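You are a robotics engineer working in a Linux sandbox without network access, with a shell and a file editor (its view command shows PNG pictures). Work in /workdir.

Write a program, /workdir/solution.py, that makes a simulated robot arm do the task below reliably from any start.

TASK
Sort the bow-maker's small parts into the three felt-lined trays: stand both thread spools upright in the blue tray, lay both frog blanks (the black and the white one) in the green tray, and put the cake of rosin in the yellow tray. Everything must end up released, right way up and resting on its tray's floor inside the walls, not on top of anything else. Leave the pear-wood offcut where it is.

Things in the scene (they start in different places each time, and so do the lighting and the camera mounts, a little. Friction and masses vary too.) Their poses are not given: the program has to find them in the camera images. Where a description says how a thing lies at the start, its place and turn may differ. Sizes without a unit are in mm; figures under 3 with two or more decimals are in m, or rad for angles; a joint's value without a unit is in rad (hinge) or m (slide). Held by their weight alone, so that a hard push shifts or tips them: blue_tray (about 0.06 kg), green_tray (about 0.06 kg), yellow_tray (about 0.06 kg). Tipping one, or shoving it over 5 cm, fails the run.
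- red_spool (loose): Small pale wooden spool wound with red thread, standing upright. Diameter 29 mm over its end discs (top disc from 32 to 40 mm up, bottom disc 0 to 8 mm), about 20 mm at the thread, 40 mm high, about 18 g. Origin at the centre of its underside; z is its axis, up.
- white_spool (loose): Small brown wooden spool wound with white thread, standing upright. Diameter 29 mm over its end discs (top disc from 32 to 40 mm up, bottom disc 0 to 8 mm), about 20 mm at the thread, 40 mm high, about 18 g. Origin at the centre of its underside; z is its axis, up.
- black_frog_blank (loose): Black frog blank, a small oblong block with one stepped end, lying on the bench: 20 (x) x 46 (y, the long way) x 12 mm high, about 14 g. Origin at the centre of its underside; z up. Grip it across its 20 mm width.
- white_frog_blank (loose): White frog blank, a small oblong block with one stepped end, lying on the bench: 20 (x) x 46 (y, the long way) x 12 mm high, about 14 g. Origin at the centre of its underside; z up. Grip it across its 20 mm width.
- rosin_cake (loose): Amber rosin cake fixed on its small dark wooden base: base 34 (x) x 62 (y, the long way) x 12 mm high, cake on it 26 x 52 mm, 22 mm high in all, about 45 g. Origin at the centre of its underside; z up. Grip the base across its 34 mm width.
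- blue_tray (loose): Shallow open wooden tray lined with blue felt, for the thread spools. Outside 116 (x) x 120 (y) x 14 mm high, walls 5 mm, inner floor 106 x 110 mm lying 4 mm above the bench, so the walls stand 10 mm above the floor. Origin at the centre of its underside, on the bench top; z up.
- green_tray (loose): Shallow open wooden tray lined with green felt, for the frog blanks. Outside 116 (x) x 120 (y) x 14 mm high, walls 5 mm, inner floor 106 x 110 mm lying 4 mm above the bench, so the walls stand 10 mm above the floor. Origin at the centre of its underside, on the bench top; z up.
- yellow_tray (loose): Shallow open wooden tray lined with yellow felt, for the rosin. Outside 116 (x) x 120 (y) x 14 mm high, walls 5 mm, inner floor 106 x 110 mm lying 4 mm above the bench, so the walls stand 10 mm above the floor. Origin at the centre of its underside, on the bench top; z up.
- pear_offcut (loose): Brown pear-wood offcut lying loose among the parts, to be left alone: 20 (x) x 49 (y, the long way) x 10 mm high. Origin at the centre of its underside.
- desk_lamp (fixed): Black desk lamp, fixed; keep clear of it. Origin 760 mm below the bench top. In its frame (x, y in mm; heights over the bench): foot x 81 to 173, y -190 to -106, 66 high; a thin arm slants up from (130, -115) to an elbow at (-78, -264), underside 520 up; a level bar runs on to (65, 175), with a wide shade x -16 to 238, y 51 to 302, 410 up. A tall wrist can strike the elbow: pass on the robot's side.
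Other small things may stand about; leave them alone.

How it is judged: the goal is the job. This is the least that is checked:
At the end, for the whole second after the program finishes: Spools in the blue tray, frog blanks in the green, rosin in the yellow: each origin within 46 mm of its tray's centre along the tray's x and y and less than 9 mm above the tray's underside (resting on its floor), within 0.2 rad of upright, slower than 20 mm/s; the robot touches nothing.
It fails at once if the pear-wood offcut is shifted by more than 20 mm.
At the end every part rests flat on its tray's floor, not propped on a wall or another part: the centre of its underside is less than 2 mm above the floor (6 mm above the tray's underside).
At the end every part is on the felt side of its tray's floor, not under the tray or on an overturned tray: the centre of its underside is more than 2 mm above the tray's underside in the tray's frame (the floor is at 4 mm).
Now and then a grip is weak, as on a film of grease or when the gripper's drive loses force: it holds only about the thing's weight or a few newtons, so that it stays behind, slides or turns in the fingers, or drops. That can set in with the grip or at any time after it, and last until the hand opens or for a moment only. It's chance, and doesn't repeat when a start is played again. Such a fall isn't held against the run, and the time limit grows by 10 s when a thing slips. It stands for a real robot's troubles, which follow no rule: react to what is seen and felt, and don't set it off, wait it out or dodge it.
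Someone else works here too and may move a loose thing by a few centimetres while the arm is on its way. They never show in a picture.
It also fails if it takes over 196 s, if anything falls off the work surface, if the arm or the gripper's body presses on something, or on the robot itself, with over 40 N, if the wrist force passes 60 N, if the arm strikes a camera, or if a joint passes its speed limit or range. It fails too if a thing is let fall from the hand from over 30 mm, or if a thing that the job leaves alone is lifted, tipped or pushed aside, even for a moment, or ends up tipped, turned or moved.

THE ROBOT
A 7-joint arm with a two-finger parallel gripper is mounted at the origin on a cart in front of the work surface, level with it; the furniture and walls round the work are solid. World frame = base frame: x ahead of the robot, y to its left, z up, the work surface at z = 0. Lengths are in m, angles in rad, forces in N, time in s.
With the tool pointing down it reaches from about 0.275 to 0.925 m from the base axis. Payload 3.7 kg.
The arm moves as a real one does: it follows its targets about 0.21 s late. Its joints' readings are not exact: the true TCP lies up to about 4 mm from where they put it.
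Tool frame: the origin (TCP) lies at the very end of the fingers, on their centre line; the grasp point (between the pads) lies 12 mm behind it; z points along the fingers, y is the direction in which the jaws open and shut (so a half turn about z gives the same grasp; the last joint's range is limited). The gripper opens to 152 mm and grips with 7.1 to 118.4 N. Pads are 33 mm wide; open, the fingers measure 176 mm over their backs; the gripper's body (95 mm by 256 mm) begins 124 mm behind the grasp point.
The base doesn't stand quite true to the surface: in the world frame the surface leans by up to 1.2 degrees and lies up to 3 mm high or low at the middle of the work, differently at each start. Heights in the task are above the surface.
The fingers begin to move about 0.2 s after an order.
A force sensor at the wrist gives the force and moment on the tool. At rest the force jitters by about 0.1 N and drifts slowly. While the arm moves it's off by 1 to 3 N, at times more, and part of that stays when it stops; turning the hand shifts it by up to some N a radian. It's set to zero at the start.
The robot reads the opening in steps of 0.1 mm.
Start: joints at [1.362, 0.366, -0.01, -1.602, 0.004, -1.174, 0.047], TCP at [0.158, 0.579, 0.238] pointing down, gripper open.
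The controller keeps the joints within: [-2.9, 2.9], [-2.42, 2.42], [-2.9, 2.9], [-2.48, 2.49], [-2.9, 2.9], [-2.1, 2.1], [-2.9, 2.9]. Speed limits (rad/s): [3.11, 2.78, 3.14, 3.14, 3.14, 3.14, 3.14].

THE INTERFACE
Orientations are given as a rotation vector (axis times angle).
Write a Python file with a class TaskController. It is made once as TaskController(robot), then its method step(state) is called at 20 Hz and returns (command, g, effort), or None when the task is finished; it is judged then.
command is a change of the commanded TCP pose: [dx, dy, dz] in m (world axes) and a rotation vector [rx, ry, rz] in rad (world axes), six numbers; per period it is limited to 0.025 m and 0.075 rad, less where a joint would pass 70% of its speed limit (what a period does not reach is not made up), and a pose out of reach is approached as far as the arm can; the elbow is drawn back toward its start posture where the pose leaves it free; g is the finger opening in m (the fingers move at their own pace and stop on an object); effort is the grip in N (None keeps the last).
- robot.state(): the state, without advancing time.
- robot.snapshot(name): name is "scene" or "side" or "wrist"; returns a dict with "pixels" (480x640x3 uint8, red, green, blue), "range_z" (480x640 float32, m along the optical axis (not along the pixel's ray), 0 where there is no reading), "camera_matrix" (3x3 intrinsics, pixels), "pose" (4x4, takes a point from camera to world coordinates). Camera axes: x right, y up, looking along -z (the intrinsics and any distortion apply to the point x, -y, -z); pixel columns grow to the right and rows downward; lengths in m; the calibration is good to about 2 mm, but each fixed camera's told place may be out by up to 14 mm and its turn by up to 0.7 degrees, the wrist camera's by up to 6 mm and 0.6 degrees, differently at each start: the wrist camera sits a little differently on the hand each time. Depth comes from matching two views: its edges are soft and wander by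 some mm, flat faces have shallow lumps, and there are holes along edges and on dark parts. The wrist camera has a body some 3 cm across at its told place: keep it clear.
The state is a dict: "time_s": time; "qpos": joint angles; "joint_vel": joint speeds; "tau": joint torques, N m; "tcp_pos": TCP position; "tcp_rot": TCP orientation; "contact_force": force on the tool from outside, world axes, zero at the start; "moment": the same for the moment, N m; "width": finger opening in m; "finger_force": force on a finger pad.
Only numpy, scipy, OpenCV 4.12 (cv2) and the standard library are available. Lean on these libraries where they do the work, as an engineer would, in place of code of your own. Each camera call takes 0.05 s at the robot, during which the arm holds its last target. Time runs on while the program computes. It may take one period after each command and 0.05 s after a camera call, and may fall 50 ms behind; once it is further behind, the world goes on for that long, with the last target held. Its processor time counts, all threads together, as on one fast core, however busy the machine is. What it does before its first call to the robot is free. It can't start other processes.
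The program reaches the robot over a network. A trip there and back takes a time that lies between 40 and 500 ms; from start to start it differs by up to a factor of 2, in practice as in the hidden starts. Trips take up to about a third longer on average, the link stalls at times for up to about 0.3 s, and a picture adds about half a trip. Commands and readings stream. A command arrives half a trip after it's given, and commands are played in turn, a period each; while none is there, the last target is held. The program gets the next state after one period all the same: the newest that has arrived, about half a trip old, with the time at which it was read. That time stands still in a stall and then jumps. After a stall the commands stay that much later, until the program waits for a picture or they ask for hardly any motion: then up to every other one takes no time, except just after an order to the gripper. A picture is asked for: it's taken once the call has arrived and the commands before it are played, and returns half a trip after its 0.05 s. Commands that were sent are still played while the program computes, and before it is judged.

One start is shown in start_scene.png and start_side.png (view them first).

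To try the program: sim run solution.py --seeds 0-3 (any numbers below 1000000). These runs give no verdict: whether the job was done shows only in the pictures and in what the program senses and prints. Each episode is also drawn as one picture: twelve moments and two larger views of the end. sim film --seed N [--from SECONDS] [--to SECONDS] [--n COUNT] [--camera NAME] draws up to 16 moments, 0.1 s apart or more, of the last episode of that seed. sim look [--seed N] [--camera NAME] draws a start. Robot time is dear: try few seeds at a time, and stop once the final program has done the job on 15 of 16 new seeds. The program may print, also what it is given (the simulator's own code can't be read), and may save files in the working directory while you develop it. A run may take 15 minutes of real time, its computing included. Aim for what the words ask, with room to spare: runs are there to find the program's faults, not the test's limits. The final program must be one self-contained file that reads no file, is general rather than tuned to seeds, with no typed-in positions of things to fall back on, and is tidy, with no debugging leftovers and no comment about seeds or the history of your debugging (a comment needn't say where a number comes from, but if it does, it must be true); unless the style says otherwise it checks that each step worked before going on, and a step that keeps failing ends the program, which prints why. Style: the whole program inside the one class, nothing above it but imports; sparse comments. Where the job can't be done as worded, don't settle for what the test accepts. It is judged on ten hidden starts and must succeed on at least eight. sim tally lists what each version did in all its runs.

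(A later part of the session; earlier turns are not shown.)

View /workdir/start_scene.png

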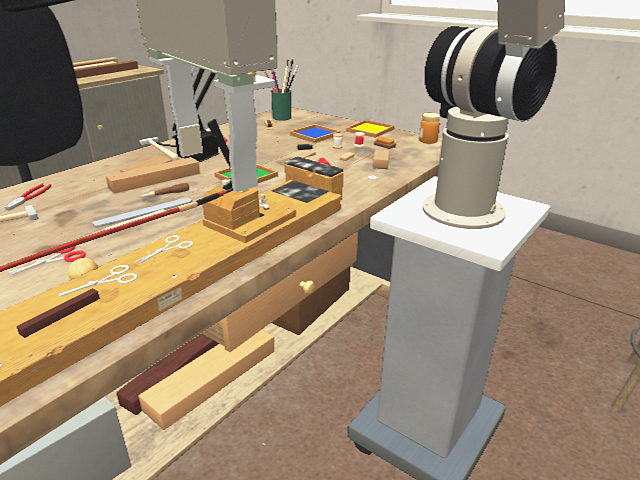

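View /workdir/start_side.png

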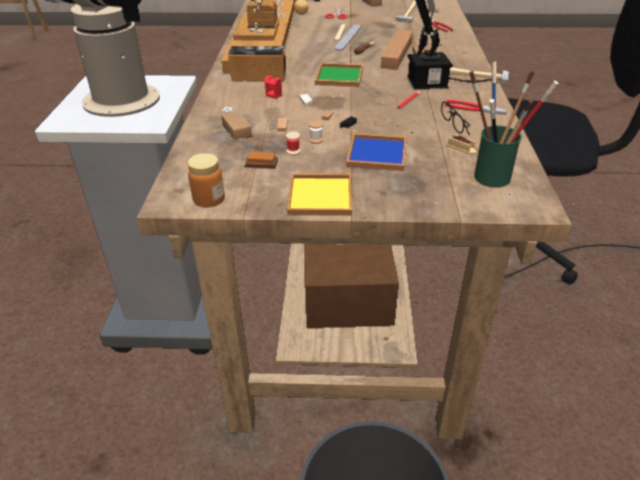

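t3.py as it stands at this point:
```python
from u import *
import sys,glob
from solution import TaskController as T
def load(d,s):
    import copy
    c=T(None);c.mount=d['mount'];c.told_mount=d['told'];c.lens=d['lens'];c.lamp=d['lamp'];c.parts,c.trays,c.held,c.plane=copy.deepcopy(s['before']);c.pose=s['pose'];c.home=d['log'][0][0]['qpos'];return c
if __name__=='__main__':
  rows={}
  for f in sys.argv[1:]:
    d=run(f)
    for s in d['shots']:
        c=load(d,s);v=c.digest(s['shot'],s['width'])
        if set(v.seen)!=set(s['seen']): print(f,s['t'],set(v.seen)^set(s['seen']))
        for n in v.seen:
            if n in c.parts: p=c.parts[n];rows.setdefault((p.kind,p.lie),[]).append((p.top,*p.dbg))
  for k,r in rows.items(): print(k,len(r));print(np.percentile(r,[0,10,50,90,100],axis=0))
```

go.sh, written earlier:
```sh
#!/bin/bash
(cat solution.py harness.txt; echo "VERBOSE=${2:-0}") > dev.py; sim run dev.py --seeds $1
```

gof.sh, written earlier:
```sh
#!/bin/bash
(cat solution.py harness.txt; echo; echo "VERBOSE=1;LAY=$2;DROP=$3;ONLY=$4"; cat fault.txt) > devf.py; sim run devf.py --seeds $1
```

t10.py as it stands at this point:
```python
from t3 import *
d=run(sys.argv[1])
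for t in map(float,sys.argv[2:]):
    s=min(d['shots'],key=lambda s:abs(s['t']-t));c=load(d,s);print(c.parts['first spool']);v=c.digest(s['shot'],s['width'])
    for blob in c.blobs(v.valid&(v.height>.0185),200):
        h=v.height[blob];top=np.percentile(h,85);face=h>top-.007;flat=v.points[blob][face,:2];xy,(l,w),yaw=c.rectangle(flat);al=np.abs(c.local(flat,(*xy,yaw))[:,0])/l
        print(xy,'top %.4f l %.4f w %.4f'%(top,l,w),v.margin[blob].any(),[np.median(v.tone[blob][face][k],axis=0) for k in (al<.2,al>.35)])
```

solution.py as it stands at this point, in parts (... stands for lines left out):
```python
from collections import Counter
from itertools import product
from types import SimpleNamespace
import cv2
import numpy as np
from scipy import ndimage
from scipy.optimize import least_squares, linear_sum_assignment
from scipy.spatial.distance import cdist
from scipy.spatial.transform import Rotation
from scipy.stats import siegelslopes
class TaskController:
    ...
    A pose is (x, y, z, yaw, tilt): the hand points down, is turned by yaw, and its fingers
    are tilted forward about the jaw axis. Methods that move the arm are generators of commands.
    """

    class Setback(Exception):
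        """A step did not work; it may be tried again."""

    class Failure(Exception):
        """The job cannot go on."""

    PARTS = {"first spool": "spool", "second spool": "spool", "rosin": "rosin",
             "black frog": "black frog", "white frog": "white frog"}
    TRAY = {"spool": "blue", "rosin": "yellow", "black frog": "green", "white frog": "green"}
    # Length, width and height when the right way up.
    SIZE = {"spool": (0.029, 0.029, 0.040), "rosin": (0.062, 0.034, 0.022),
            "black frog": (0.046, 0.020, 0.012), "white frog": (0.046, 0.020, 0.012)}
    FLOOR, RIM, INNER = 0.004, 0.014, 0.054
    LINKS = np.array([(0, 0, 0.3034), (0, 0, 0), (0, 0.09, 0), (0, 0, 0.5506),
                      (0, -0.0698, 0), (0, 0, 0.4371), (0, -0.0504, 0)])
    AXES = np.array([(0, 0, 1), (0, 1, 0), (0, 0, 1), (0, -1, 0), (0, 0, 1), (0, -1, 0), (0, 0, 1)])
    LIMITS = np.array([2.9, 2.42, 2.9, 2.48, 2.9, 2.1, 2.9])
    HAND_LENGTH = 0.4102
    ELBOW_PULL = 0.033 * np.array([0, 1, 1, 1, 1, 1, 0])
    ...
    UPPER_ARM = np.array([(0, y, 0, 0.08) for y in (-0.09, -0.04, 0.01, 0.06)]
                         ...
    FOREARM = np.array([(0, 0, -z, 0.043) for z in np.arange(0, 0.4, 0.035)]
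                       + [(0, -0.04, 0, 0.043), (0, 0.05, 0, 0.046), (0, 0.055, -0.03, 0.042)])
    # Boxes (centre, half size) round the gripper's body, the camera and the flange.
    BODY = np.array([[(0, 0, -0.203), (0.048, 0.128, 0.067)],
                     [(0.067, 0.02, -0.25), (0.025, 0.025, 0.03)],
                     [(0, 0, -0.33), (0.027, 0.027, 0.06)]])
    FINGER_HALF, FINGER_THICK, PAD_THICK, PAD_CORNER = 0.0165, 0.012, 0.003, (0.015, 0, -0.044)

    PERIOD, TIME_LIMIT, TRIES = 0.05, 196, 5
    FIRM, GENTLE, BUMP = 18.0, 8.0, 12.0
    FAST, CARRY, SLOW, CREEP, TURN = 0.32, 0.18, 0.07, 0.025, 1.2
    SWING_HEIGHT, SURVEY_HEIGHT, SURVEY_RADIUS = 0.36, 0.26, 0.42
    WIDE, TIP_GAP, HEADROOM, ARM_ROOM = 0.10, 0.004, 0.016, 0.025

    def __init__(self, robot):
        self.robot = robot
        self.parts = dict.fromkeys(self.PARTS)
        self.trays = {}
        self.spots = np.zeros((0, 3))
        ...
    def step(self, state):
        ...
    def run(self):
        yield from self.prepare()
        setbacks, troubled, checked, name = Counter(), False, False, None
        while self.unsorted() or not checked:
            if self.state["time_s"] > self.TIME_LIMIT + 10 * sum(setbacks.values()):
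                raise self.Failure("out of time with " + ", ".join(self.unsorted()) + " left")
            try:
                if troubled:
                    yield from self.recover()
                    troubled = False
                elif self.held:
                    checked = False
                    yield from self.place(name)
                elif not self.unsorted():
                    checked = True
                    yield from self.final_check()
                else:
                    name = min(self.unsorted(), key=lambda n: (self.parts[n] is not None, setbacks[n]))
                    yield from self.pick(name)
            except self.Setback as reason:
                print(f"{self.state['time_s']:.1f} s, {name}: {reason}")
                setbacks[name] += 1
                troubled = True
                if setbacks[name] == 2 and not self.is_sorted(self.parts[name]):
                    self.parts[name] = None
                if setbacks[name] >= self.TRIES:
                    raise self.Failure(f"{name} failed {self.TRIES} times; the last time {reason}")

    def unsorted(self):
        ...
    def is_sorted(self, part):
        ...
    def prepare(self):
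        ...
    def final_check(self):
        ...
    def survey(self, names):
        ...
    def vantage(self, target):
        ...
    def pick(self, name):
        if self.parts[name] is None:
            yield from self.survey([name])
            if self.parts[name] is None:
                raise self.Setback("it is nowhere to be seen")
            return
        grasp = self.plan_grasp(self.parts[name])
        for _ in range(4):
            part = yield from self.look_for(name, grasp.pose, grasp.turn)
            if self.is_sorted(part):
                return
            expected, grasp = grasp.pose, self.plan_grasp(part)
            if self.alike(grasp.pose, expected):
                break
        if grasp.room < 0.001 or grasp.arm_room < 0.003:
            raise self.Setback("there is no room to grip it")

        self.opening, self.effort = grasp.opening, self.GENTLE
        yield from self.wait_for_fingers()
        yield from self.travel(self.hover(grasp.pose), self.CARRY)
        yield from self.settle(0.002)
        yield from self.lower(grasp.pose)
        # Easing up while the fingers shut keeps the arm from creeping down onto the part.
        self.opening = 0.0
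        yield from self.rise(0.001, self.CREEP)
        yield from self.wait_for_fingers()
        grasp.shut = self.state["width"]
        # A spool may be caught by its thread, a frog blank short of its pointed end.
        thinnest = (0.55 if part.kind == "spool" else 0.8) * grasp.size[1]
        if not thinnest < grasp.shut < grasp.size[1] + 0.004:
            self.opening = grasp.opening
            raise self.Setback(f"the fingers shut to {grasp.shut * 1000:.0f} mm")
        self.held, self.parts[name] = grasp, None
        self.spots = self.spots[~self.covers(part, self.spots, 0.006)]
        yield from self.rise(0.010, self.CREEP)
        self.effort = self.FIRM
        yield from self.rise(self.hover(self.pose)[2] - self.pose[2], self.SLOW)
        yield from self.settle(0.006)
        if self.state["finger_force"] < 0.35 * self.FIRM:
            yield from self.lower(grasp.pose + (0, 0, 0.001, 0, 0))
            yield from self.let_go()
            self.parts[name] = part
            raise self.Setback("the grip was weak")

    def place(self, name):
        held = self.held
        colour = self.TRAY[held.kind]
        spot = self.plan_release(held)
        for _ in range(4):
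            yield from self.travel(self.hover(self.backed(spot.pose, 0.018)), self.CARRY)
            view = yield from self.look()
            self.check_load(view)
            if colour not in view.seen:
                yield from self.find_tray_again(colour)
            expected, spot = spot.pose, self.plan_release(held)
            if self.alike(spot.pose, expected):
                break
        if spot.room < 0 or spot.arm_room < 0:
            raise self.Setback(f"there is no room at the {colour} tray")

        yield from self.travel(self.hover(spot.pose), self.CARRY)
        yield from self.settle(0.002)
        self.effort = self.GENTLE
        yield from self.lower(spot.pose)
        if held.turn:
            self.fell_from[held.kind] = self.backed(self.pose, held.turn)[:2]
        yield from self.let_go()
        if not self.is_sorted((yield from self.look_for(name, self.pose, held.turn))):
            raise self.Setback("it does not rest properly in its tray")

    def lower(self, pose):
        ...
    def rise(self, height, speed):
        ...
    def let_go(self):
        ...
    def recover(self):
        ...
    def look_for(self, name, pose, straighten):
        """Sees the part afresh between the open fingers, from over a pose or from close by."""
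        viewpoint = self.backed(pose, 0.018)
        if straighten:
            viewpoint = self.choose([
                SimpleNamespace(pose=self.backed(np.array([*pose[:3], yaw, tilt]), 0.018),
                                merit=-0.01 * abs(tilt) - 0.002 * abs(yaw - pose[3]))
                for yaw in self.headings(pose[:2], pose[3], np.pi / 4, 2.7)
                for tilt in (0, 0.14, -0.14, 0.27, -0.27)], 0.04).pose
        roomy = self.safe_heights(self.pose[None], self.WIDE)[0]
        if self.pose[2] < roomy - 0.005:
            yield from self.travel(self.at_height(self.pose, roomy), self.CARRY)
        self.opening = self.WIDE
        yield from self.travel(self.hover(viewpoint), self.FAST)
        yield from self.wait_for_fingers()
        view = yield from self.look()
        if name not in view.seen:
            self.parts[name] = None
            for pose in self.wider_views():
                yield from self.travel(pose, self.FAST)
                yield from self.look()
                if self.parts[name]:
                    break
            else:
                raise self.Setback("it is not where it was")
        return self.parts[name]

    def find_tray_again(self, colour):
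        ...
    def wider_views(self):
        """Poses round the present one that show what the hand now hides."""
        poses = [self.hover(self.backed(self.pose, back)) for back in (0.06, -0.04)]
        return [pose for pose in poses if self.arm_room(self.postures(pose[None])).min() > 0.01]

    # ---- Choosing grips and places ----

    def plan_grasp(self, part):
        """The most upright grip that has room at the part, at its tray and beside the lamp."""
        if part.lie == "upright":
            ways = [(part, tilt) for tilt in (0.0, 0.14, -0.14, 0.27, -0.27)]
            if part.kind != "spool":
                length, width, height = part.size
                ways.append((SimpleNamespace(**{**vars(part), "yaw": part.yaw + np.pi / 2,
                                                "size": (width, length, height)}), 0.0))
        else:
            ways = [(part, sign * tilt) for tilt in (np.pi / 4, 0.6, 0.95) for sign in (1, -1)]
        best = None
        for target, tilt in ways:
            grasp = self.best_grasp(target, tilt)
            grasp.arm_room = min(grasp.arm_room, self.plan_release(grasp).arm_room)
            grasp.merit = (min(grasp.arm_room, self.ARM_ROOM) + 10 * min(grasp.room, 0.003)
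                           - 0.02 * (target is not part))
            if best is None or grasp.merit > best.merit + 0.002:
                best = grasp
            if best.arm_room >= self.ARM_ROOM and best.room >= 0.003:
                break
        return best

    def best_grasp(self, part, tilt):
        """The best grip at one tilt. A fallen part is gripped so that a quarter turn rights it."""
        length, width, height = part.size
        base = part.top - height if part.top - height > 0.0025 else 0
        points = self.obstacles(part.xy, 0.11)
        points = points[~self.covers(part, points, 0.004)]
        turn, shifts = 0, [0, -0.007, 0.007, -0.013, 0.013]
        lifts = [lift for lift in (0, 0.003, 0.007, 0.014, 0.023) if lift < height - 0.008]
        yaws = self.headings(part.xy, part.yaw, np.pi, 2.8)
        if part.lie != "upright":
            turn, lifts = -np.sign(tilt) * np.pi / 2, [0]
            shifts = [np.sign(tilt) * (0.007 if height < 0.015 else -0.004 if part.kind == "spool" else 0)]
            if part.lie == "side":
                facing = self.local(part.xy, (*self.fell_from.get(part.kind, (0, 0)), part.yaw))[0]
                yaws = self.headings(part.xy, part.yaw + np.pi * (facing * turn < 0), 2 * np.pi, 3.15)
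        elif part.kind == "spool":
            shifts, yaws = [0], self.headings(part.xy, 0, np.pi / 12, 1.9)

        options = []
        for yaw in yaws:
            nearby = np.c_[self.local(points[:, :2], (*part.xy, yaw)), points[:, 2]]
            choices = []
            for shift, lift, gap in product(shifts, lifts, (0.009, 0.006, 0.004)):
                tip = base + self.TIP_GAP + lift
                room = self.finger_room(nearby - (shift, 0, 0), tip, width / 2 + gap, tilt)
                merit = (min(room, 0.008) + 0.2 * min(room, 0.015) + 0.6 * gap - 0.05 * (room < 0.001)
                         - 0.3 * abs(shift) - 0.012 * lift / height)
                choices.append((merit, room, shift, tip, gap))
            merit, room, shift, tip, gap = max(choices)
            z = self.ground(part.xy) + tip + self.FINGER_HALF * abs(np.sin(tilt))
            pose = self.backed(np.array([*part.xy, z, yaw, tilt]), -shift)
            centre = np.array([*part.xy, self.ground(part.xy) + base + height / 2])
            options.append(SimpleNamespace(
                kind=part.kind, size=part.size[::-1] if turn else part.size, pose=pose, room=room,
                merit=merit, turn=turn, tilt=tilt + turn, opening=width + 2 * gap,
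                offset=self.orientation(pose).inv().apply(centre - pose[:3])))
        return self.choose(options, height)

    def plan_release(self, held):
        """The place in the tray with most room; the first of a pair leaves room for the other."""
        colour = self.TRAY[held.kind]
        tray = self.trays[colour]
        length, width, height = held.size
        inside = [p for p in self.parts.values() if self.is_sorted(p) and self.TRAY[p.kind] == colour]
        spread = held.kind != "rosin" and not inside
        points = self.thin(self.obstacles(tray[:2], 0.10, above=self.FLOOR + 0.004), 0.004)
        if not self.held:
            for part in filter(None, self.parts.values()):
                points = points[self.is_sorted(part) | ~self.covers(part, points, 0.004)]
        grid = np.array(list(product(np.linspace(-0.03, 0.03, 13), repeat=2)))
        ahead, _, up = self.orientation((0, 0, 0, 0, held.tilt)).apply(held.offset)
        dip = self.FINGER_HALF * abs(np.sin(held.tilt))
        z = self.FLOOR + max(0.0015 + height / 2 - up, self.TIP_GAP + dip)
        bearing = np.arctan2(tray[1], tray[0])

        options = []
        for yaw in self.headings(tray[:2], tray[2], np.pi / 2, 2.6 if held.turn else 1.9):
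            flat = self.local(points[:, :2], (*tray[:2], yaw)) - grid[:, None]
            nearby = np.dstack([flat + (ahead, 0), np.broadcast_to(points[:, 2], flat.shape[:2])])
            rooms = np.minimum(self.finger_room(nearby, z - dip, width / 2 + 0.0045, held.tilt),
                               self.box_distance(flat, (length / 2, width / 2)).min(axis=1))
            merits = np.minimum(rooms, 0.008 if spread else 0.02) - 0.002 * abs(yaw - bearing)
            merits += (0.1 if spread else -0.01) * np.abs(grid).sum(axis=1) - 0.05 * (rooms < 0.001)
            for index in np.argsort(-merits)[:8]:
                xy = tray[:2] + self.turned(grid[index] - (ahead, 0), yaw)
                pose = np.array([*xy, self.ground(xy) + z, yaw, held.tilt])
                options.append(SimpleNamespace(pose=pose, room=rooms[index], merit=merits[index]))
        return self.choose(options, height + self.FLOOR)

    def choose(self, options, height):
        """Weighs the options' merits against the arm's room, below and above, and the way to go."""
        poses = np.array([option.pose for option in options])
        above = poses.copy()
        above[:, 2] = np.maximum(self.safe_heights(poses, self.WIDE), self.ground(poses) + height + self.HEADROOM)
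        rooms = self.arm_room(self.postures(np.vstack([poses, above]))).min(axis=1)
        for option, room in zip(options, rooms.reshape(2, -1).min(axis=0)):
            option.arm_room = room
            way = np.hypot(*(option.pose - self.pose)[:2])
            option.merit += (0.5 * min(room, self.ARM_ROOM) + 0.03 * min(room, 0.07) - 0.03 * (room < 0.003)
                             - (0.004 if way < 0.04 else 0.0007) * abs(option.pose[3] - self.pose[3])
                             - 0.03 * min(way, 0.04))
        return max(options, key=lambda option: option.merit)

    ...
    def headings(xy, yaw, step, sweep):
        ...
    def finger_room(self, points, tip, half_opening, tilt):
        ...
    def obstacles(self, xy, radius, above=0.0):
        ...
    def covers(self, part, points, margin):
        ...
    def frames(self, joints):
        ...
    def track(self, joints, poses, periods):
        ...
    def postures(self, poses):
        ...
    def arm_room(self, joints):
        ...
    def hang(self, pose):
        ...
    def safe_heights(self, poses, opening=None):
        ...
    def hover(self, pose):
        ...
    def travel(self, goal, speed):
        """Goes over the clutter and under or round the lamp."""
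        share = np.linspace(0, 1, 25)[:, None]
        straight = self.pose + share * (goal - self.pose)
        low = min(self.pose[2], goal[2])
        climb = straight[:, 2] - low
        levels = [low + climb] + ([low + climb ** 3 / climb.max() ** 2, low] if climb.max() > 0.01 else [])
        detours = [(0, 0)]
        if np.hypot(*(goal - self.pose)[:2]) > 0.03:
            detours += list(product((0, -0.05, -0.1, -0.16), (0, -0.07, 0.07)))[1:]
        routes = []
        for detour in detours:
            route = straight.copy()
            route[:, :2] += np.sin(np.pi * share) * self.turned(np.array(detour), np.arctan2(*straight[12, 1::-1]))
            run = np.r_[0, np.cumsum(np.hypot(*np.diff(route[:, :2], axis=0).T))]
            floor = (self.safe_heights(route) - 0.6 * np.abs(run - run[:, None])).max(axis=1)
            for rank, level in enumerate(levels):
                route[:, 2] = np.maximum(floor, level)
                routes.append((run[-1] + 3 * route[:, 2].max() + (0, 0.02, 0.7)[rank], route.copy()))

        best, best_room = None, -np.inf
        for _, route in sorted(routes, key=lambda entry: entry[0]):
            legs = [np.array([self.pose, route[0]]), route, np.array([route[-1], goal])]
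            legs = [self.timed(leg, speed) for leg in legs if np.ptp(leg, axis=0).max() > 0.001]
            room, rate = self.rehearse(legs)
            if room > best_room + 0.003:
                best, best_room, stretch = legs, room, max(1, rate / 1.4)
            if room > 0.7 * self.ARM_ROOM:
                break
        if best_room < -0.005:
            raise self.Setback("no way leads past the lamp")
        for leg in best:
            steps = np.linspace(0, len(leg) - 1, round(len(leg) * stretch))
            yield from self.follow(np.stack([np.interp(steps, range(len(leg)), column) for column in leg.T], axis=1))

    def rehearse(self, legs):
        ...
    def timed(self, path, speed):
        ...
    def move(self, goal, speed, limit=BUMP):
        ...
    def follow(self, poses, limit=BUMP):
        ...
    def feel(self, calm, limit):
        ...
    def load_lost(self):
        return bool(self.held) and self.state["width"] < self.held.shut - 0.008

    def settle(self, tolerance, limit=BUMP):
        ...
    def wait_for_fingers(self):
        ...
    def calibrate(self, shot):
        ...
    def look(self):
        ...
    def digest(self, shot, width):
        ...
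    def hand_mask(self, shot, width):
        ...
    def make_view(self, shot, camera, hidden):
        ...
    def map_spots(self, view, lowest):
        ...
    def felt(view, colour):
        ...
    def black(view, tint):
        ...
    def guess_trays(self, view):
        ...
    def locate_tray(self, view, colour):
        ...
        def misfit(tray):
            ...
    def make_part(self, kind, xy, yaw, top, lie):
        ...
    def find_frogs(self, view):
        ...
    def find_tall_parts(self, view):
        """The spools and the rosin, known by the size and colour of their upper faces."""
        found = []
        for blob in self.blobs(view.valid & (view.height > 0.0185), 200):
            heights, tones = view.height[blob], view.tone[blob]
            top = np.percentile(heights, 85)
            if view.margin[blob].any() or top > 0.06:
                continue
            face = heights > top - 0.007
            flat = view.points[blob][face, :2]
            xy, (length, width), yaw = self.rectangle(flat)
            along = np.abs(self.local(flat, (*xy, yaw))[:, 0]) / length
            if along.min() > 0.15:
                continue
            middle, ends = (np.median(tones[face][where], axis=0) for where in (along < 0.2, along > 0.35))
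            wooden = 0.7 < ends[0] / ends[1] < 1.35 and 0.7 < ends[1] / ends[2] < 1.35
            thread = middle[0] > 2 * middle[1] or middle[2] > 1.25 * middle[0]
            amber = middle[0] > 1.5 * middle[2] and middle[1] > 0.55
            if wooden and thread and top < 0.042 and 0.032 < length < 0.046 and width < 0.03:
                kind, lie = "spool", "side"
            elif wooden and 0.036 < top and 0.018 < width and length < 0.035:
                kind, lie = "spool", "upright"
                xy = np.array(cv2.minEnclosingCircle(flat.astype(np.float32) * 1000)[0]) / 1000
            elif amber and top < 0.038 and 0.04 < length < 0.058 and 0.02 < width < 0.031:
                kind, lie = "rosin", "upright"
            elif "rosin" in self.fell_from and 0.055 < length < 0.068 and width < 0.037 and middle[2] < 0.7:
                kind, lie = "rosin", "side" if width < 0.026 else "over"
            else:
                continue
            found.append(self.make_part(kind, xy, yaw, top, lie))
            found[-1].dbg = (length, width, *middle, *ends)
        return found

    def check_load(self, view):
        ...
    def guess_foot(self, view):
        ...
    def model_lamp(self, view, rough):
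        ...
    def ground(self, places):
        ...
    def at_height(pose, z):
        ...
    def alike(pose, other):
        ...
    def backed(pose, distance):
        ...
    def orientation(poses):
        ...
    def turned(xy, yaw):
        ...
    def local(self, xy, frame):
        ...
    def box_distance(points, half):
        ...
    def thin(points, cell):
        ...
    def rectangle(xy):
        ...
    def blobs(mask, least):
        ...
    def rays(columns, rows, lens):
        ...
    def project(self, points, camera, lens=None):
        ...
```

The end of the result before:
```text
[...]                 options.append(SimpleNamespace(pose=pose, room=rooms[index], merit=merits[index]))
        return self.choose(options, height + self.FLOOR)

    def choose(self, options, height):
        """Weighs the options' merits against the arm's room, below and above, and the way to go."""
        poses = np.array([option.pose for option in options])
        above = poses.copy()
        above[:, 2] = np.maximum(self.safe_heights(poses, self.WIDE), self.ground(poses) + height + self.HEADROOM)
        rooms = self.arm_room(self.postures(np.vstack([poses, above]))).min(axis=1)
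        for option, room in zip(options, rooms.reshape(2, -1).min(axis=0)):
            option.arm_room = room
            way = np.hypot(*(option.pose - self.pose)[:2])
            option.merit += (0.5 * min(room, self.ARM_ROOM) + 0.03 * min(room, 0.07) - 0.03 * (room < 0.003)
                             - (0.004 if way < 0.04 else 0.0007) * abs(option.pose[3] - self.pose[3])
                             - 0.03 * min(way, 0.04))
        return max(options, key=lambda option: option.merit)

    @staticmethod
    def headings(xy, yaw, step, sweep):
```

```bash
cd /workdir; cat > e11.py <<'E'
exec(open('ed.py').read())
span('    def plan_grasp(self','''            nearby = np.c_[self.local(points[:, :2], (*part.xy, yaw))''','''    def plan_grasp(self, part):
        """The most upright grip that has room at the part, at its tray and beside the lamp.

        A fallen part is gripped at a slant and righted by a quarter turn about the jaw axis.
        Where there is no room for that, it is first just carried to its tray and aimed better.
        """
        fallen = part.lie != "upright"
        ways = [(0, sign * tilt, -sign * np.pi / 2) for tilt in (np.pi / 4, 0.6, 0.95) for sign in (1, -1) if fallen]
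        ways += [(0, tilt, 0) for tilt in self.TILTS]
        if fallen or part.kind != "spool":
            ways += [(np.pi / 2, tilt, 0) for tilt in self.TILTS]
        best = None
        for twist, tilt, turn in ways:
            grasp = self.best_grasp(part, twist, tilt, turn)
            release = self.plan_release(grasp)
            grasp.arm_room = min(grasp.arm_room, release.arm_room)
            merit = min(grasp.arm_room, self.ARM_ROOM) + 10 * min(grasp.room, 0.003)
            merit -= 0.05 * (grasp.room < 0.001 or grasp.arm_room < 0.003 or release.room < 0)
            merit -= 0.015 * bool(twist) + 0.025 * (fallen and not turn)
            if best is None or merit > best_merit + 0.002:
                best, best_merit = grasp, merit
            if best_merit > self.ARM_ROOM + 0.027:
                break
        return best

    def best_grasp(self, part, twist, tilt, turn):
        """The best grip at one tilt, across the part or, with a twist, along it."""
        length, width, height = np.array(part.size)[[1, 0, 2] if twist else [0, 1, 2]]
        base = self.FLOOR * any(np.abs(self.local(part.xy, tray)).max() < self.INNER for tray in self.trays.values())
        if part.top - height > base + 0.0025:
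            base = part.top - height
        points = self.obstacles(part.xy, 0.11)
        points = points[~self.covers(part, points, 0.004)]
        behind = self.fell_from.get(part.kind, (0, 0))
        facing = part.yaw + np.pi * (self.local(part.xy, (*behind, part.yaw))[0] < 0)

        yaws = self.headings(part.xy, part.yaw + twist, np.pi, 2.8)
        shifts = [0, -0.007, 0.007, -0.013, 0.013]
        lifts = [lift for lift in (0, 0.003, 0.007, 0.014, 0.023) if lift < height - 0.008]
        if part.kind == "spool" and part.lie == "upright":
            yaws, shifts = self.headings(part.xy, 0, np.pi / 12, 1.9), [0]
        elif part.kind == "spool":
            shifts, lifts = [-0.004 * np.sign(tilt) if turn else 0], [0, 0.003, 0.013][:3 if twist else 2]
        elif turn:
            shifts, lifts = [0.007 * np.sign(tilt) * (height < 0.015)], [0]
        if turn and part.lie == "side":
            yaws = self.headings(part.xy, facing + np.pi * (turn < 0), 2 * np.pi, 3.15)

        options = []
        for yaw in yaws:
''')
span('''            options.append(SimpleNamespace(
                kind=part.kind''','''        return self.choose(options, height)''','''            # Which way the part's top will face, from the hand's yaw, if it is not upright on release.
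            aim = None if part.lie == "upright" else facing - yaw
            if turn:
                aim = None if part.lie == "side" else np.pi * (turn < 0)
            options.append(SimpleNamespace(
                kind=part.kind, size=(height, width, length) if turn else (length, width, height),
                pose=pose, room=room, merit=merit, turn=turn, tilt=tilt + turn, aim=aim,
                opening=width + 2 * gap, offset=self.orientation(pose).inv().apply(centre - pose[:3])))
''')
rep('''        spread = held.kind != "rosin" and not inside
''','''        spread = held.kind != "rosin" and held.aim is None and not inside
''')
rep("2.6 if held.turn else 1.9","1.9 if held.aim is None and not held.turn else 2.6")
rep('''        return self.choose(options, height + self.FLOOR)
''','''        if held.aim is not None:
            aims = (np.array([option.pose[3] for option in options]) + held.aim - bearing + np.pi / 2) % (2 * np.pi)
            slanted = np.array([(*option.pose[:2], 0.03, bearing + aim % np.pi - np.pi / 2,
                                 np.pi / 4 * np.sign(aim - np.pi)) for option, aim in zip(options, aims)])
            for option, room in zip(options, self.arm_room(self.postures(slanted)).min(axis=1)):
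                option.merit += 0.5 * min(room, 2 * self.ARM_ROOM)
        return self.choose(options, height + self.FLOOR)
''')
rep('''        if held.turn:
            self.fell_from[held.kind] = self.backed(self.pose, held.turn)[:2]''','''        if held.aim is not None:
            self.fell_from[held.kind] = self.backed(self.pose + (0, 0, 0, held.aim, 0), 0.1)[:2]''')
rep("for tilt in (0, 0.14, -0.14, 0.27, -0.27)], 0.04)","for tilt in self.TILTS], 0.04)")
rep("    WIDE, TIP_GAP,","    TILTS = (0.0, 0.14, -0.14, 0.27, -0.27)\n    WIDE, TIP_GAP,")
rep("wooden = 0.7 < ends[0]","wooden = ends[1] > 0.7 and 0.7 < ends[0]")
rep("0.032 < length < 0.046 and width < 0.03:","0.032 < length < 0.046 and 0.016 < width < 0.03:")
rep("0.05, 196, 5","0.05, 196, 6")
rep("(self.parts[n] is not None, setbacks[n]))","(self.parts[n] is not None, deferred[n], not setbacks[n]))")
rep("        setbacks, troubled, checked, name = Counter(), False, False, None","        setbacks, deferred, troubled, checked, name = Counter(), Counter(), False, False, None")
rep('''                if setbacks[name] == 2 and not self.is_sorted(self.parts[name]):
                    self.parts[name] = None
''','''                if isinstance(reason, self.Blocked):
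                    deferred[name] += 1
                    if deferred[name] == 2 and not self.is_sorted(self.parts[name]):
                        self.parts[name] = None
''')
rep('''    class Failure(''','''    class Blocked(Setback):
        """There is no room for a step; there may be once other parts have gone."""

    class Failure(''')
rep('self.Setback("there is no room to grip it")','self.Blocked("there is no room to grip it")')
rep('self.Setback("no way leads past the lamp")','self.Blocked("no way leads past the lamp")')
save()
E
python3 e11.py; ALL="['first spool','second spool','rosin','black frog','white frog']"; ./gof.sh 12-15 "{}" "{'first spool':1.0,'black frog':1.3}" "$ALL" | grep -v -e picture
```

```text
seed 12: ran (143.33 s, 5.02 s of it while the program computed)
  peaks (forces smoothed over 0.04 s; joint_speed as a share of its limit): {'wrist_N': 12.6, 'joint_speed': 0.43}
  printed:
    16.7 got first spool [0.48  0.021 0.003 1.047 0.   ] room 0.009 arm 0.033 w 0.0260 f 18.0
    18.3 s, first spool: it slipped from the fingers
    18.3 release [ 0.453 -0.214  0.049  0.32   0.   ] [ 0.7  0.7 -0.5] load 0 w 0.0129
    28.4 got first spool [ 0.486 -0.11   0.019  1.919 -0.14 ] room 0.007 arm 0.053 w 0.0397 f 18.0
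    35.2 release [ 0.497 -0.357  0.032 -0.093  0.173] [-0.1  0.3 -0.2] load [ 1.096e+03 -3.240e-01 -4.600e-03  9.000e-04] w 0.0398
    38.3 s, first spool: it does not rest properly in its tray
    38.3 release [ 0.479 -0.355  0.036 -0.093  0.173] [-0.1  0.1  0.1] load [ 1.096e+03 -3.240e-01 -4.600e-03  9.000e-04] w 0.1000
    49.0 got first spool [ 0.5   -0.359  0.022  1.494  0.785] room 0.012 arm 0.052 w 0.0260 f 18.0
    57.0 release [ 0.464 -0.381  0.035  1.476 -0.785] [-0.3  0.2  0.3] load [ 4.71e+02 -7.45e-02 -1.50e-03  6.00e-04] w 0.0266
    69.2 got second spool [ 0.394 -0.213  0.004  1.309  0.   ] room 0.014 arm 0.099 w 0.0252 f 18.0
    75.0 release [ 0.51  -0.353  0.013 -0.088  0.   ] [-0.3  0.1 -0.1] load [ 9.32e+02 -2.00e-03 -1.20e-03  2.00e-04] w 0.0258
    85.4 got rosin [ 0.421 -0.157  0.004 -0.695  0.   ] room 0.010 arm 0.042 w 0.0339 f 18.0
    90.1 release [0.479 0.124 0.008 0.013 0.   ] [-0.1 -0.2 -0.5] load [ 2.035e+03  1.420e-02 -6.000e-04  2.000e-04] w 0.0339
    102.3 release [ 0.45  -0.097  0.004  0.183  0.   ] [-0.3 -0.  -0. ] load [ 2.035e+03  1.420e-02 -6.000e-04  2.000e-04] w 0.0200
    104.0 s, black frog: the grip was weak
    111.1 got black frog [ 0.45  -0.096  0.003  0.184  0.   ] room 0.066 arm 0.027 w 0.0198 f 18.0
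    113.1 s, black frog: it slipped from the fingers
    113.1 release [ 0.625 -0.205  0.037 -0.112  0.   ] [0.4 0.3 0. ] load [ 2.035e+03  1.420e-02 -6.000e-04  2.000e-04] w 0.0075
    126.3 got white frog [ 0.51  -0.216  0.007  1.452  0.14 ] room 0.020 arm 0.062 w 0.0195 f 18.0
    130.8 release [ 0.631 -0.176  0.015  1.452  0.14 ] [-0.3  0.2  0.1] load [ 8.47e+02 -9.80e-03 -1.60e-03  2.00e-04] w 0.0198
    Done: every part was seen resting in its tray.
    d/r_219787704.pkl lamp room 0.025 at 115.2 elbow [[ 0.57  -0.016]] maxF 13.0
       first spool upright [  4. -13.] 44.0;   second spool upright [-31.  32.] 44.0;   rosin upright [-3.  1.] 26.5;   black frog upright [-36.  25.] 14.9;   white frog upright [15. -5.] 15.4;
seed 13: ran (165.55 s, 6.72 s of it while the program computed)
  peaks (forces smoothed over 0.04 s; joint_speed as a share of its limit): {'wrist_N': 16.48, 'joint_speed': 0.42}; upsets: ['red_spool was moved 32 mm at 7.6 s']
  printed:
    17.3 got first spool [ 0.5   -0.182 -0.     1.309  0.   ] room 0.019 arm 0.022 w 0.0256 f 18.0
    18.9 s, first spool: it slipped from the fingers
    18.9 release [ 0.462 -0.375  0.042  0.085  0.   ] [ 0.3 -0.1 -0.8] load 0 w 0.0093
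    28.6 got first spool [ 0.478 -0.291  0.014  0.     0.   ] room 0.061 arm 0.104 w 0.0258 f 17.9
    32.8 release [ 0.468 -0.353  0.019 -0.052  0.   ] [ 0.4  0.2 -0.1] load [8.4e+02 2.9e-03 0.0e+00 2.0e-04] w 0.0262
    45.6 got second spool [ 0.424 -0.024  0.002  1.309  0.   ] room 0.012 arm 0.073 w 0.0253 f 18.0
    51.9 release [ 0.511 -0.386  0.004 -0.058  0.   ] [ 0.5  0.3 -0.4] load [9.51e+02 2.25e-02 0.00e+00 2.00e-04] w 0.0259
    64.9 got rosin [ 4.72e-01 -8.80e-02  1.00e-03  2.26e+00  0.00e+00] room 0.026 arm 0.046 w 0.0339 f 18.0
    71.7 release [0.483 0.115 0.008 0.102 0.   ] [ 0.1  0.5 -0.5] load [2.018e+03 1.420e-02 0.000e+00 2.000e-04] w 0.0339
    83.4 got black frog [ 0.507 -0.274 -0.    -0.789  0.   ] room 0.013 arm 0.066 w 0.0198 f 18.0
    85.4 s, black frog: it slipped from the fingers
    85.4 release [ 0.619 -0.247  0.029 -0.157  0.   ] [ 0.5  0.2 -0. ] load [2.018e+03 1.420e-02 0.000e+00 2.000e-04] w 0.0004
    98.8 got black frog [ 0.621 -0.254  0.002 -1.79   0.   ] room 0.008 arm 0.062 w 0.0441 f 16.5
    104.3 release [ 0.619 -0.229  0.003 -1.718  0.   ] [ 0.7 -0.1 -0.3] load [5.09e+02 6.10e-02 1.00e-04 2.00e-04] w 0.0444
    107.5 s, black frog: it does not rest properly in its tray
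    107.5 release [ 0.622 -0.211  0.024 -1.718  0.   ] [ 0.6 -0.   0.2] load [5.09e+02 6.10e-02 1.00e-04 2.00e-04] w 0.1000
    124.0 got black frog [ 0.615 -0.241  0.014  1.415  0.785] room 0.009 arm 0.025 w 0.0388 f 16.0
    133.2 release [ 0.627 -0.209  0.014 -1.712 -0.785] [ 0.5 -0.2 -0.4] load [ 3.26e+02  4.58e-02 -3.00e-04  3.00e-04] w 0.0383
    151.0 got white frog [ 0.439 -0.214  0.001 -0.121  0.   ] room 0.023 arm 0.054 w 0.0198 f 18.0
    155.4 release [ 0.595 -0.248  0.005 -0.147  0.   ] [ 0.2 -0.2 -0.2] load [ 8.08e+02 -1.50e-02 -1.00e-03  2.00e-04] w 0.0200
    Done: every part was seen resting in its tray.
    d/r_219787728.pkl lamp room 0.015 at 88.1 elbow [[ 0.582 -0.026]] maxF 17.8
       first spool upright [-16.   1.] 44.7;   second spool upright [ 30. -30.] 44.1;   rosin upright [1. 3.] 26.5;   black frog upright [ -4. -28.] 15.4;   white frog upright [19. 20.] 15.2;
seed 14: ran (143.3 s, 4.78 s of it while the program computed)
  peaks (forces smoothed over 0.04 s; joint_speed as a share of its limit): {'wrist_N': 3.02, 'joint_speed': 0.42}
  printed:
    15.1 got first spool [ 0.455 -0.011  0.004  0.785  0.   ] room 0.016 arm 0.057 w 0.0250 f 18.0
    16.7 s, first spool: it slipped from the fingers
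    16.7 release [ 0.517 -0.207  0.05   0.216  0.   ] [ 0.3  0.  -0.4] load 0 w 0.0093
    33.0 s, first spool: it slipped from the fingers
    33.0 release [ 0.501 -0.185  0.028  1.753  0.785] [ 0.2 -0.1 -0.5] load 0 w 0.0178
    54.4 got first spool [ 0.502 -0.199  0.017  1.766  0.785] room 0.009 arm 0.068 w 0.0259 f 18.0
    64.5 release [ 0.595 -0.222  0.03  -1.461 -0.785] [ 0. -0. -0.] load [ 6.14e+02 -4.44e-01 -1.00e-03  2.60e-03] w 0.0265
    77.5 got second spool [ 0.464 -0.078  0.004 -1.309  0.   ] room 0.019 arm 0.035 w 0.0253 f 14.0
    83.0 release [ 0.625 -0.261  0.013 -1.467  0.   ] [-0.1 -0.  -0.6] load [ 9.22e+02  1.74e-02 -1.10e-03  3.00e-04] w 0.0256
    94.2 got rosin [ 0.458 -0.254  0.008 -0.803  0.14 ] room 0.031 arm 0.044 w 0.0334 f 18.0
    99.8 release [ 0.524  0.085  0.012 -0.127  0.14 ] [ 0.3 -0.3 -0.4] load [ 1.971e+03  1.400e-02 -9.000e-04  2.000e-04] w 0.0337
    110.3 got black frog [ 0.529 -0.136  0.007  0.283  0.14 ] room 0.030 arm 0.028 w 0.0189 f 17.9
    112.2 s, black frog: it slipped from the fingers
    112.2 release [ 0.454 -0.411  0.038  0.086  0.14 ] [-0.1  1.  -0.3] load [ 1.971e+03  1.400e-02 -9.000e-04  2.000e-04] w 0.0107
    124.4 got white frog [ 0.433 -0.182  0.005  0.086  0.   ] room 0.065 arm 0.073 w 0.0195 f 18.0
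    131.3 release [ 0.511 -0.41   0.014 -1.512  0.   ] [ 0.2  0.  -0.5] load [ 7.71e+02  2.25e-02 -2.00e-04  2.00e-04] w 0.0198
    Done: every part was seen resting in its tray.
    d/r_219788455.pkl lamp room 0.012 at 70.7 elbow [[ 0.574 -0.018]] maxF 4.4
       first spool upright [  4. -18.] 43.6;   second spool upright [-26.  32.] 43.5;   rosin upright [-0. -0.] 26.2;   black frog upright [-13.  17.] 15.6;   white frog upright [ 20. -21.] 15.3;
seed 15: ran (105.18 s, 9.1 s of it while the program computed)
  peaks (forces smoothed over 0.04 s; joint_speed as a share of its limit): {'wrist_N': 3.18, 'joint_speed': 0.23}
  printed:
    16.1 got first spool [ 0.442 -0.031  0.    -0.262  0.   ] room 0.018 arm 0.035 w 0.0250 f 18.0
    17.8 s, first spool: it slipped from the fingers
    17.8 release [ 0.472  0.094  0.048 -0.148  0.   ] [ 0.1 -0.5  0. ] load [ 8.71e+02 -1.93e-02 -9.10e-03  2.00e-04] w 0.0004
    29.8 got first spool [0.498 0.089 0.008 0.01  0.14 ] room 0.006 arm 0.054 w 0.0256 f 16.7
    33.8 release [ 0.497  0.075  0.014 -0.132  0.14 ] [-0.2 -0.3 -0.2] load [ 1.13e+03 -3.35e-02 -3.70e-03  4.00e-04] w 0.0260
    37.1 s, first spool: it does not rest properly in its tray
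    37.1 release [ 0.479  0.078  0.032 -0.132  0.14 ] [ 0.  -0.2  0.4] load [ 1.13e+03 -3.35e-02 -3.70e-03  4.00e-04] w 0.1000
    47.0 got first spool [ 0.496  0.076  0.006 -0.133  0.   ] room 0.018 arm 0.023 w 0.0225 f 18.9
    50.6 release [ 0.497  0.076  0.011 -0.134  0.   ] [ 0.1 -0.2 -0.1] load [ 1.128e+03 -4.740e-02 -3.900e-03  4.000e-04] w 0.0229
    53.9 s, first spool: it does not rest properly in its tray
    53.9 release [ 0.479  0.078  0.029 -0.134  0.   ] [ 0.2 -0.3  0.2] load [ 1.128e+03 -4.740e-02 -3.900e-03  4.000e-04] w 0.1000
    63.6 got first spool [ 0.495  0.071  0.006 -0.135  0.   ] room 0.013 arm 0.028 w 0.0225 f 16.9
    67.2 release [ 0.502  0.075  0.011 -0.128  0.   ] [-0.  -0.4 -0.1] load [ 1.107e+03 -2.420e-02 -3.800e-03  5.000e-04] w 0.0229
    70.5 s, first spool: it does not rest properly in its tray
    70.5 release [ 0.484  0.077  0.029 -0.128  0.   ] [ 0.3 -0.2 -0. ] load [ 1.107e+03 -2.420e-02 -3.800e-03  5.000e-04] w 0.1000
    80.1 got first spool [ 0.5    0.073  0.006 -0.151  0.   ] room 0.016 arm 0.023 w 0.0212 f 53.4
    83.5 release [ 0.502  0.075  0.012 -0.132  0.   ] [-0.1 -0.  -0.2] load [ 1.127e+03 -4.030e-02 -4.300e-03  4.000e-04] w 0.0225
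    86.8 s, first spool: it does not rest properly in its tray
    86.8 release [ 0.484  0.077  0.028 -0.132  0.   ] [ 0.2 -0.2  0.2] load [ 1.127e+03 -4.030e-02 -4.300e-03  4.000e-04] w 0.1000
    96.4 got first spool [ 0.499  0.071  0.006 -0.154  0.   ] room 0.014 arm 0.026 w 0.0221 f 26.9
    100.3 release [ 0.502  0.075  0.011 -0.125  0.   ] [ 0.3 -0.1 -0.2] load [ 1.11e+03 -4.84e-02 -3.80e-03  5.00e-04] w 0.0226
    103.7 s, first spool: it does not rest properly in its tray
    Stopped: first spool failed 6 times; the last time it does not rest properly in its tray.
    d/r_219788844.pkl lamp room 0.025 at 69.2 elbow [[ 0.579 -0.032]] maxF 4.8
       first spool side [11.  3.] 30.3;   second spool upright [ 70. 346.] 40.1;   rosin upright [ 22. 123.] 22.4;   black frog upright [ 116. -201.] 11.2;   white frog upright [  73. -286.] 11.4;
4 run
```

```bash
cd /workdir; cat > t11.py <<'E'
from t3 import *
d=run(sys.argv[1]);name=sys.argv[2]
for t in map(float,sys.argv[3:]):
    s=min(d['shots'],key=lambda s:abs(s['t']-t));c=load(d,s);c.spots=s['spots'].astype(float)
    c.state=min(d['log'],key=lambda l:abs(l[0]['time_s']-s['t']))[0];c.opening=.1
    v=c.digest(s['shot'],s['width']);p=c.parts[name];print(s['t'],p.xy,p.yaw,p.lie,c.trays,c.pose)
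    for ff in (1,-1):
      c.fell_from[p.kind]=p.xy-ff*.1*np.array([np.cos(p.yaw),np.sin(p.yaw)])
      for tilt in (.785,-.785,.6,-.6,.95,-.95):
        g=c.best_grasp(p,0,tilt,-np.sign(tilt)*np.pi/2);r=c.plan_release(g)
        print(ff,g.pose.round(2),'room %.3f'%g.room,c.arm_room(c.postures(g.pose[None])).round(3),'%.3f'%g.arm_room,'| rel',r.pose.round(2),'%.3f %.3f'%(r.room,r.arm_room),c.arm_room(c.postures(r.pose[None])).round(3))
E
python3 t11.py d/r_219788844.pkl 'first spool' 58
```

```text
57.5833 [0.495  0.0714] 3.0062426843506413 side {'green': array([ 0.5415, -0.3841,  3.1   ]), 'blue': array([0.5128, 0.0737, 3.0129]), 'yellow': array([ 0.6336, -0.2194,  1.6739])} [ 0.4774  0.0745  0.0467 -0.1433  0.    ]
1 [ 0.49  0.07  0.02 -0.14  0.78] room 0.010 [[ 0.234 -0.18 ]] -0.180 | rel [ 0.54  0.04  0.03 -1.7  -0.79] 0.008 0.020 [[0.116 0.088]]
1 [ 0.49  0.07  0.02  3.01 -0.78] room 0.010 [[ 0.252 -0.296]] -0.296 | rel [0.48 0.05 0.03 1.44 0.79] 0.009 0.051 [[0.133 0.085]]
1 [ 0.49  0.07  0.02 -0.14  0.6 ] room 0.012 [[ 0.191 -0.063]] -0.063 | rel [ 0.52  0.04  0.03 -1.7  -0.97] 0.008 0.040 [[0.108 0.081]]
1 [ 0.49  0.07  0.02  3.01 -0.6 ] room 0.012 [[ 0.215 -0.195]] -0.195 | rel [0.52 0.04 0.03 1.44 0.97] 0.008 0.040 [[0.143 0.081]]
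1 [ 0.49  0.07  0.02 -0.14  0.95] room 0.012 [[ 0.185 -0.245]] -0.245 | rel [ 0.48  0.04  0.03 -1.7  -0.62] 0.009 0.041 [[0.089 0.091]]
1 [ 0.49  0.07  0.02  3.01 -0.95] room 0.012 [[ 0.19  -0.353]] -0.353 | rel [ 0.54  0.1   0.03 -0.13  0.62] 0.008 0.043 [[0.149 0.043]]
-1 [0.5  0.07 0.02 3.01 0.78] room 0.013 [[-0.047 -0.003]] -0.085 | rel [ 0.54  0.04  0.03 -1.7  -0.79] 0.008 0.020 [[0.116 0.088]]
-1 [ 0.5   0.07  0.02 -0.14 -0.78] room 0.013 [[-0.045 -0.003]] -0.085 | rel [0.48 0.05 0.03 1.44 0.79] 0.009 0.051 [[0.133 0.085]]
-1 [0.5  0.07 0.02 3.01 0.6 ] room 0.013 [[-0.069 -0.025]] -0.069 | rel [ 0.52  0.04  0.03 -1.7  -0.97] 0.008 0.040 [[0.108 0.081]]
-1 [ 0.5   0.07  0.02 -0.14 -0.6 ] room 0.013 [[-0.046 -0.025]] -0.066 | rel [0.52 0.04 0.03 1.44 0.97] 0.008 0.040 [[0.143 0.081]]
-1 [0.5  0.07 0.02 3.01 0.95] room 0.013 [[-0.06  -0.022]] -0.078 | rel [ 0.48  0.04  0.03 -1.7  -0.62] 0.009 0.038 [[0.087 0.089]]
-1 [ 0.5   0.07  0.02 -0.14 -0.95] room 0.013 [[-0.06  -0.022]] -0.078 | rel [ 0.54  0.1   0.03 -0.13  0.62] 0.008 0.045 [[0.146 0.045]]
```

```bash
cd /workdir; cat > e12.py <<'E'
exec(open('ed.py').read())
span('''        if held.aim is not None:
            aims =''','''        return self.choose(options, height + self.FLOOR)''','''        if held.aim is not None:
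            self.weigh_next_grip(options, held.aim, bearing)
''')
rep('''    def choose(self, options''','''    def weigh_next_grip(self, options, aim, bearing):
        """Favours laying a fallen part so that the arm has room for the slanted grip to come."""
        poses = np.array([option.pose for option in options])
        facing = (poses[:, 3] + aim - bearing + np.pi / 2) % (2 * np.pi)
        poses[:, 2] = self.ground(poses) + 0.04
        poses[:, 3] = bearing + facing % np.pi - np.pi / 2
        poses[:, 4] = np.where(facing < np.pi, -np.pi / 4, np.pi / 4)
        for option, room in zip(options, self.arm_room(self.postures(poses)).min(axis=1)):
            option.useful = room > self.ARM_ROOM
            option.merit += 0.03 * option.useful

    def choose(self, options''')
rep("room=rooms[index], merit=merits[index]))","room=rooms[index], merit=merits[index], useful=True))")
rep("merit -= 0.015 * bool(twist) + 0.025 * (fallen and not turn)","merit -= 0.015 * bool(twist) + 0.025 * (fallen and not turn) + 0.04 * (not release.useful)")
rep('''self.state["width"] < self.held.shut - 0.008''','''self.state["width"] < 0.011''')
rep('''        grasp.shut = self.state["width"]
''','''        shut = self.state["width"]
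''')
s=s.replace("grasp.shut","shut")
rep('''            self.check_load(view)
''','''            if held.aim is None:
                self.check_load(view)
''')
save()
E
python3 e12.py; cat >> t11.py <<'E'
      import time;t0=time.process_time();g=c.plan_grasp(p);r=c.plan_release(g);print('PLAN',g.pose.round(2),g.turn,g.aim,g.room,g.arm_room,r.pose.round(2),r.useful,r.room,time.process_time()-t0)
E
OMP_NUM_THREADS=1 python3 t11.py d/r_219788844.pkl 'first spool' 58 | grep PLAN; ./gof.sh 15 "{}" "{'first spool':1.0}" "['first spool']" | grep -v -e picture; ./go.sh 16-23 | grep -v picture
```

```text
PLAN [0.49 0.07 0.02 1.44 0.27] 0 1.5707963267948966 0.06338886065359556 0.004647532312485998 [ 0.5   0.08  0.02 -0.13  0.27] True 0.029156272762544455 1.3123351579999998
PLAN [0.49 0.07 0.02 1.44 0.27] 0 4.71238898038469 0.06338886065359556 0.004647532312485998 [ 0.5   0.08  0.02 -0.13  0.27] True 0.029156272762544455 1.0562916549999999
seed 15: ran (117.12 s, 10.64 s of it while the program computed)
  peaks (forces smoothed over 0.04 s; joint_speed as a share of its limit): {'wrist_N': 3.18, 'joint_speed': 0.44}
  printed:
    16.2 got first spool [ 0.442 -0.031  0.    -0.262  0.   ] room 0.017 arm 0.035 w 0.0250 f 18.0
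    18.0 s, first spool: it slipped from the fingers
    18.0 release [ 0.472  0.093  0.048 -0.147  0.   ] [ 0.  -0.2  0.3] load [ 8.69e+02  1.29e-02 -9.10e-03  2.00e-04] w 0.0013
    35.7 got first spool [ 0.496  0.088  0.011 -0.021  0.27 ] room 0.008 arm 0.012 w 0.0265 f 18.0
    38.9 release [ 0.501  0.074  0.012 -0.128  0.27 ] [ 0.2 -0.1 -0. ] load [ 8.69e+02  1.29e-02 -9.10e-03  2.00e-04] w 0.0269
    42.3 s, first spool: it does not rest properly in its tray
    42.3 release [ 0.484  0.077  0.033 -0.128  0.27 ] [ 0.1 -0.3  0.4] load [ 8.69e+02  1.29e-02 -9.10e-03  2.00e-04] w 0.1000
    52.2 got first spool [ 0.503  0.074  0.011 -0.122  0.27 ] room 0.008 arm 0.016 w 0.0235 f 19.0
    55.7 release [ 0.501  0.074  0.012 -0.129  0.27 ] [ 0.1 -0.3 -0.2] load [ 8.69e+02  1.29e-02 -9.10e-03  2.00e-04] w 0.0240
    59.2 s, first spool: it does not rest properly in its tray
    59.2 release [ 0.484  0.077  0.036 -0.129  0.27 ] [ 0.2 -0.4  0.3] load [ 8.69e+02  1.29e-02 -9.10e-03  2.00e-04] w 0.1000
    75.8 got first spool [ 0.499  0.076  0.011 -0.066  0.27 ] room 0.008 arm 0.016 w 0.0265 f 18.0
    79.3 release [ 0.502  0.074  0.012 -0.124  0.27 ] [ 0.3 -0.3  0.1] load [ 8.69e+02  1.29e-02 -9.10e-03  2.00e-04] w 0.0269
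    82.5 s, first spool: it does not rest properly in its tray
    82.5 release [ 0.484  0.077  0.034 -0.124  0.27 ] [ 0.4 -0.2  0.2] load [ 8.69e+02  1.29e-02 -9.10e-03  2.00e-04] w 0.1000
    92.5 got first spool [ 0.503  0.074  0.009 -0.185  0.14 ] room 0.008 arm 0.057 w 0.0256 f 16.7
    95.9 release [ 0.502  0.075  0.01  -0.134  0.14 ] [ 0.2 -0.2  0.4] load [ 8.69e+02  1.29e-02 -9.10e-03  2.00e-04] w 0.0235
    99.1 s, first spool: it does not rest properly in its tray
    99.1 release [ 0.484  0.077  0.035 -0.134  0.14 ] [ 0.3 -0.  -0.2] load [ 8.69e+02  1.29e-02 -9.10e-03  2.00e-04] w 0.1000
    109.0 got first spool [ 0.5    0.078  0.006 -0.14   0.   ] room 0.016 arm 0.023 w 0.0219 f 32.9
    112.2 release [ 0.502  0.075  0.007 -0.133  0.   ] [ 0.  -0.2 -0.3] load [ 8.69e+02  1.29e-02 -9.10e-03  2.00e-04] w 0.0226
    115.6 s, first spool: it does not rest properly in its tray
    Stopped: first spool failed 6 times; the last time it does not rest properly in its tray.
    d/r_220073885.pkl lamp room 0.010 at 64.1 elbow [[ 0.579 -0.031]] maxF 3.6
       first spool side [12.  5.] 30.4;   second spool upright [ 70. 346.] 40.3;   rosin upright [ 22. 122.] 22.5;   black frog upright [ 118. -200.] 11.2;   white frog upright [  76. -286.] 11.4;
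1 run
seed 16: ran (102.61 s, 3.77 s of it while the program computed)
  peaks (forces smoothed over 0.04 s; joint_speed as a share of its limit): {'wrist_N': 15.21, 'joint_speed': 0.37}; upsets: ['red_spool was moved 20 mm at 7.7 s']
  printed:
    Done: every part was seen resting in its tray.
    d/r_220291771.pkl lamp room 0.015 at 15.8 elbow [[ 0.576 -0.019]] maxF 15.6
       first spool upright [-14. -25.] 44.5;   second spool upright [ 0. 10.] 44.6;   rosin upright [-2.  1.] 26.9;   black frog upright [-16. -20.] 15.5;   white frog upright [23. 20.] 15.5;
seed 17: ran (116.17 s, 4.43 s of it while the program computed)
  peaks (forces smoothed over 0.04 s; joint_speed as a share of its limit): {'wrist_N': 15.28, 'joint_speed': 0.38}
  printed:
    89.7 s, white frog: the grip was weak
    Done: every part was seen resting in its tray.
    d/r_220291584.pkl lamp room 0.015 at 64.3 elbow [[ 0.578 -0.027]] maxF 17.0
       first spool upright [19. -1.] 44.5;   second spool upright [-25. -17.] 44.5;   rosin upright [-3.  2.] 26.1;   black frog upright [-20.  14.] 15.2;   white frog upright [ 24. -21.] 15.3;
seed 18: ran (109.4 s, 3.66 s of it while the program computed)
  peaks (forces smoothed over 0.04 s; joint_speed as a share of its limit): {'wrist_N': 19.02, 'joint_speed': 0.44}; upsets: ['red_spool was moved 35 mm at 9.8 s']
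  printed:
    Done: every part was seen resting in its tray.
    d/r_220291585.pkl lamp room 0.014 at 57.5 elbow [[ 0.574 -0.018]] maxF 19.4
       first spool upright [-17. -10.] 44.2;   second spool upright [ 26. -15.] 44.1;   rosin upright [1. 0.] 26.7;   black frog upright [21. 14.] 15.8;   white frog upright [-28. -10.] 15.3;
seed 19: ran (114.54 s, 4.22 s of it while the program computed)
  peaks (forces smoothed over 0.04 s; joint_speed as a share of its limit): {'wrist_N': 15.28, 'joint_speed': 0.39}
  printed:
    Done: every part was seen resting in its tray.
    d/r_220291580.pkl lamp room 0.010 at 38.2 elbow [[ 0.579 -0.025]] maxF 16.5
       first spool upright [ 3. 18.] 44.2;   second spool upright [  9. -26.] 43.9;   rosin upright [5. 1.] 26.4;   black frog upright [-23. -16.] 15.1;   white frog upright [14. 19.] 15.1;
seed 20: ran (110.77 s, 3.62 s of it while the program computed)
  peaks (forces smoothed over 0.04 s; joint_speed as a share of its limit): {'wrist_N': 16.63, 'joint_speed': 0.43}; upsets: ['red_spool was moved 26 mm at 8.2 s']
  printed:
    Done: every part was seen resting in its tray.
    d/r_220444760.pkl lamp room 0.025 at 63.3 elbow [[ 0.57  -0.017]] maxF 16.8
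       first spool upright [-20.  -5.] 44.2;   second spool upright [ 27. -14.] 44.0;   rosin upright [-5. -4.] 26.4;   black frog upright [17. 15.] 15.5;   white frog upright [-15. -20.] 15.6;
seed 21: ran (96.86 s, 3.05 s of it while the program computed)
  peaks (forces smoothed over 0.04 s; joint_speed as a share of its limit): {'wrist_N': 16.77, 'joint_speed': 0.44}
  printed:
    Done: every part was seen resting in its tray.
    d/r_220445124.pkl lamp room 0.022 at 16.6 elbow [[ 0.578 -0.02 ]] maxF 17.3
       first spool upright [-16. -25.] 44.2;   second spool upright [-1. 19.] 44.5;   rosin upright [-2.  1.] 26.8;   black frog upright [ 19. -20.] 15.3;   white frog upright [-10.  19.] 15.1;
seed 22: ran (123.27 s, 3.98 s of it while the program computed)
  peaks (forces smoothed over 0.04 s; joint_speed as a share of its limit): {'wrist_N': 16.81, 'joint_speed': 0.38}
  printed:
    68.5 s, black frog: it slipped from the fingers
    Done: every part was seen resting in its tray.
    d/r_220452656.pkl lamp room 0.021 at 98.3 elbow [[ 0.582 -0.023]] maxF 17.1
       first spool upright [-15. -27.] 44.0;   second spool upright [-1.  8.] 44.6;   rosin upright [ 2. -2.] 26.4;   black frog upright [-22.  17.] 15.0;   white frog upright [22. -9.] 15.3;
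seed 23: ran (131.66 s, 4.88 s of it while the program computed)
  peaks (forces smoothed over 0.04 s; joint_speed as a share of its limit): {'wrist_N': 18.06, 'joint_speed': 0.43}; upsets: ['red_spool was moved 27 mm at 15.3 s']
  printed:
    75.1 s, black frog: it slipped from the fingers
    Done: every part was seen resting in its tray.
    d/r_220455419.pkl lamp room 0.017 at 82.1 elbow [[ 0.566 -0.013]] maxF 18.3
       first spool upright [-21.  -6.] 44.2;   second spool upright [ 29. -15.] 44.1;   rosin upright [1. 2.] 26.4;   black frog upright [21. 15.] 15.0;   white frog upright [ -0. -23.] 15.4;
8 run
```

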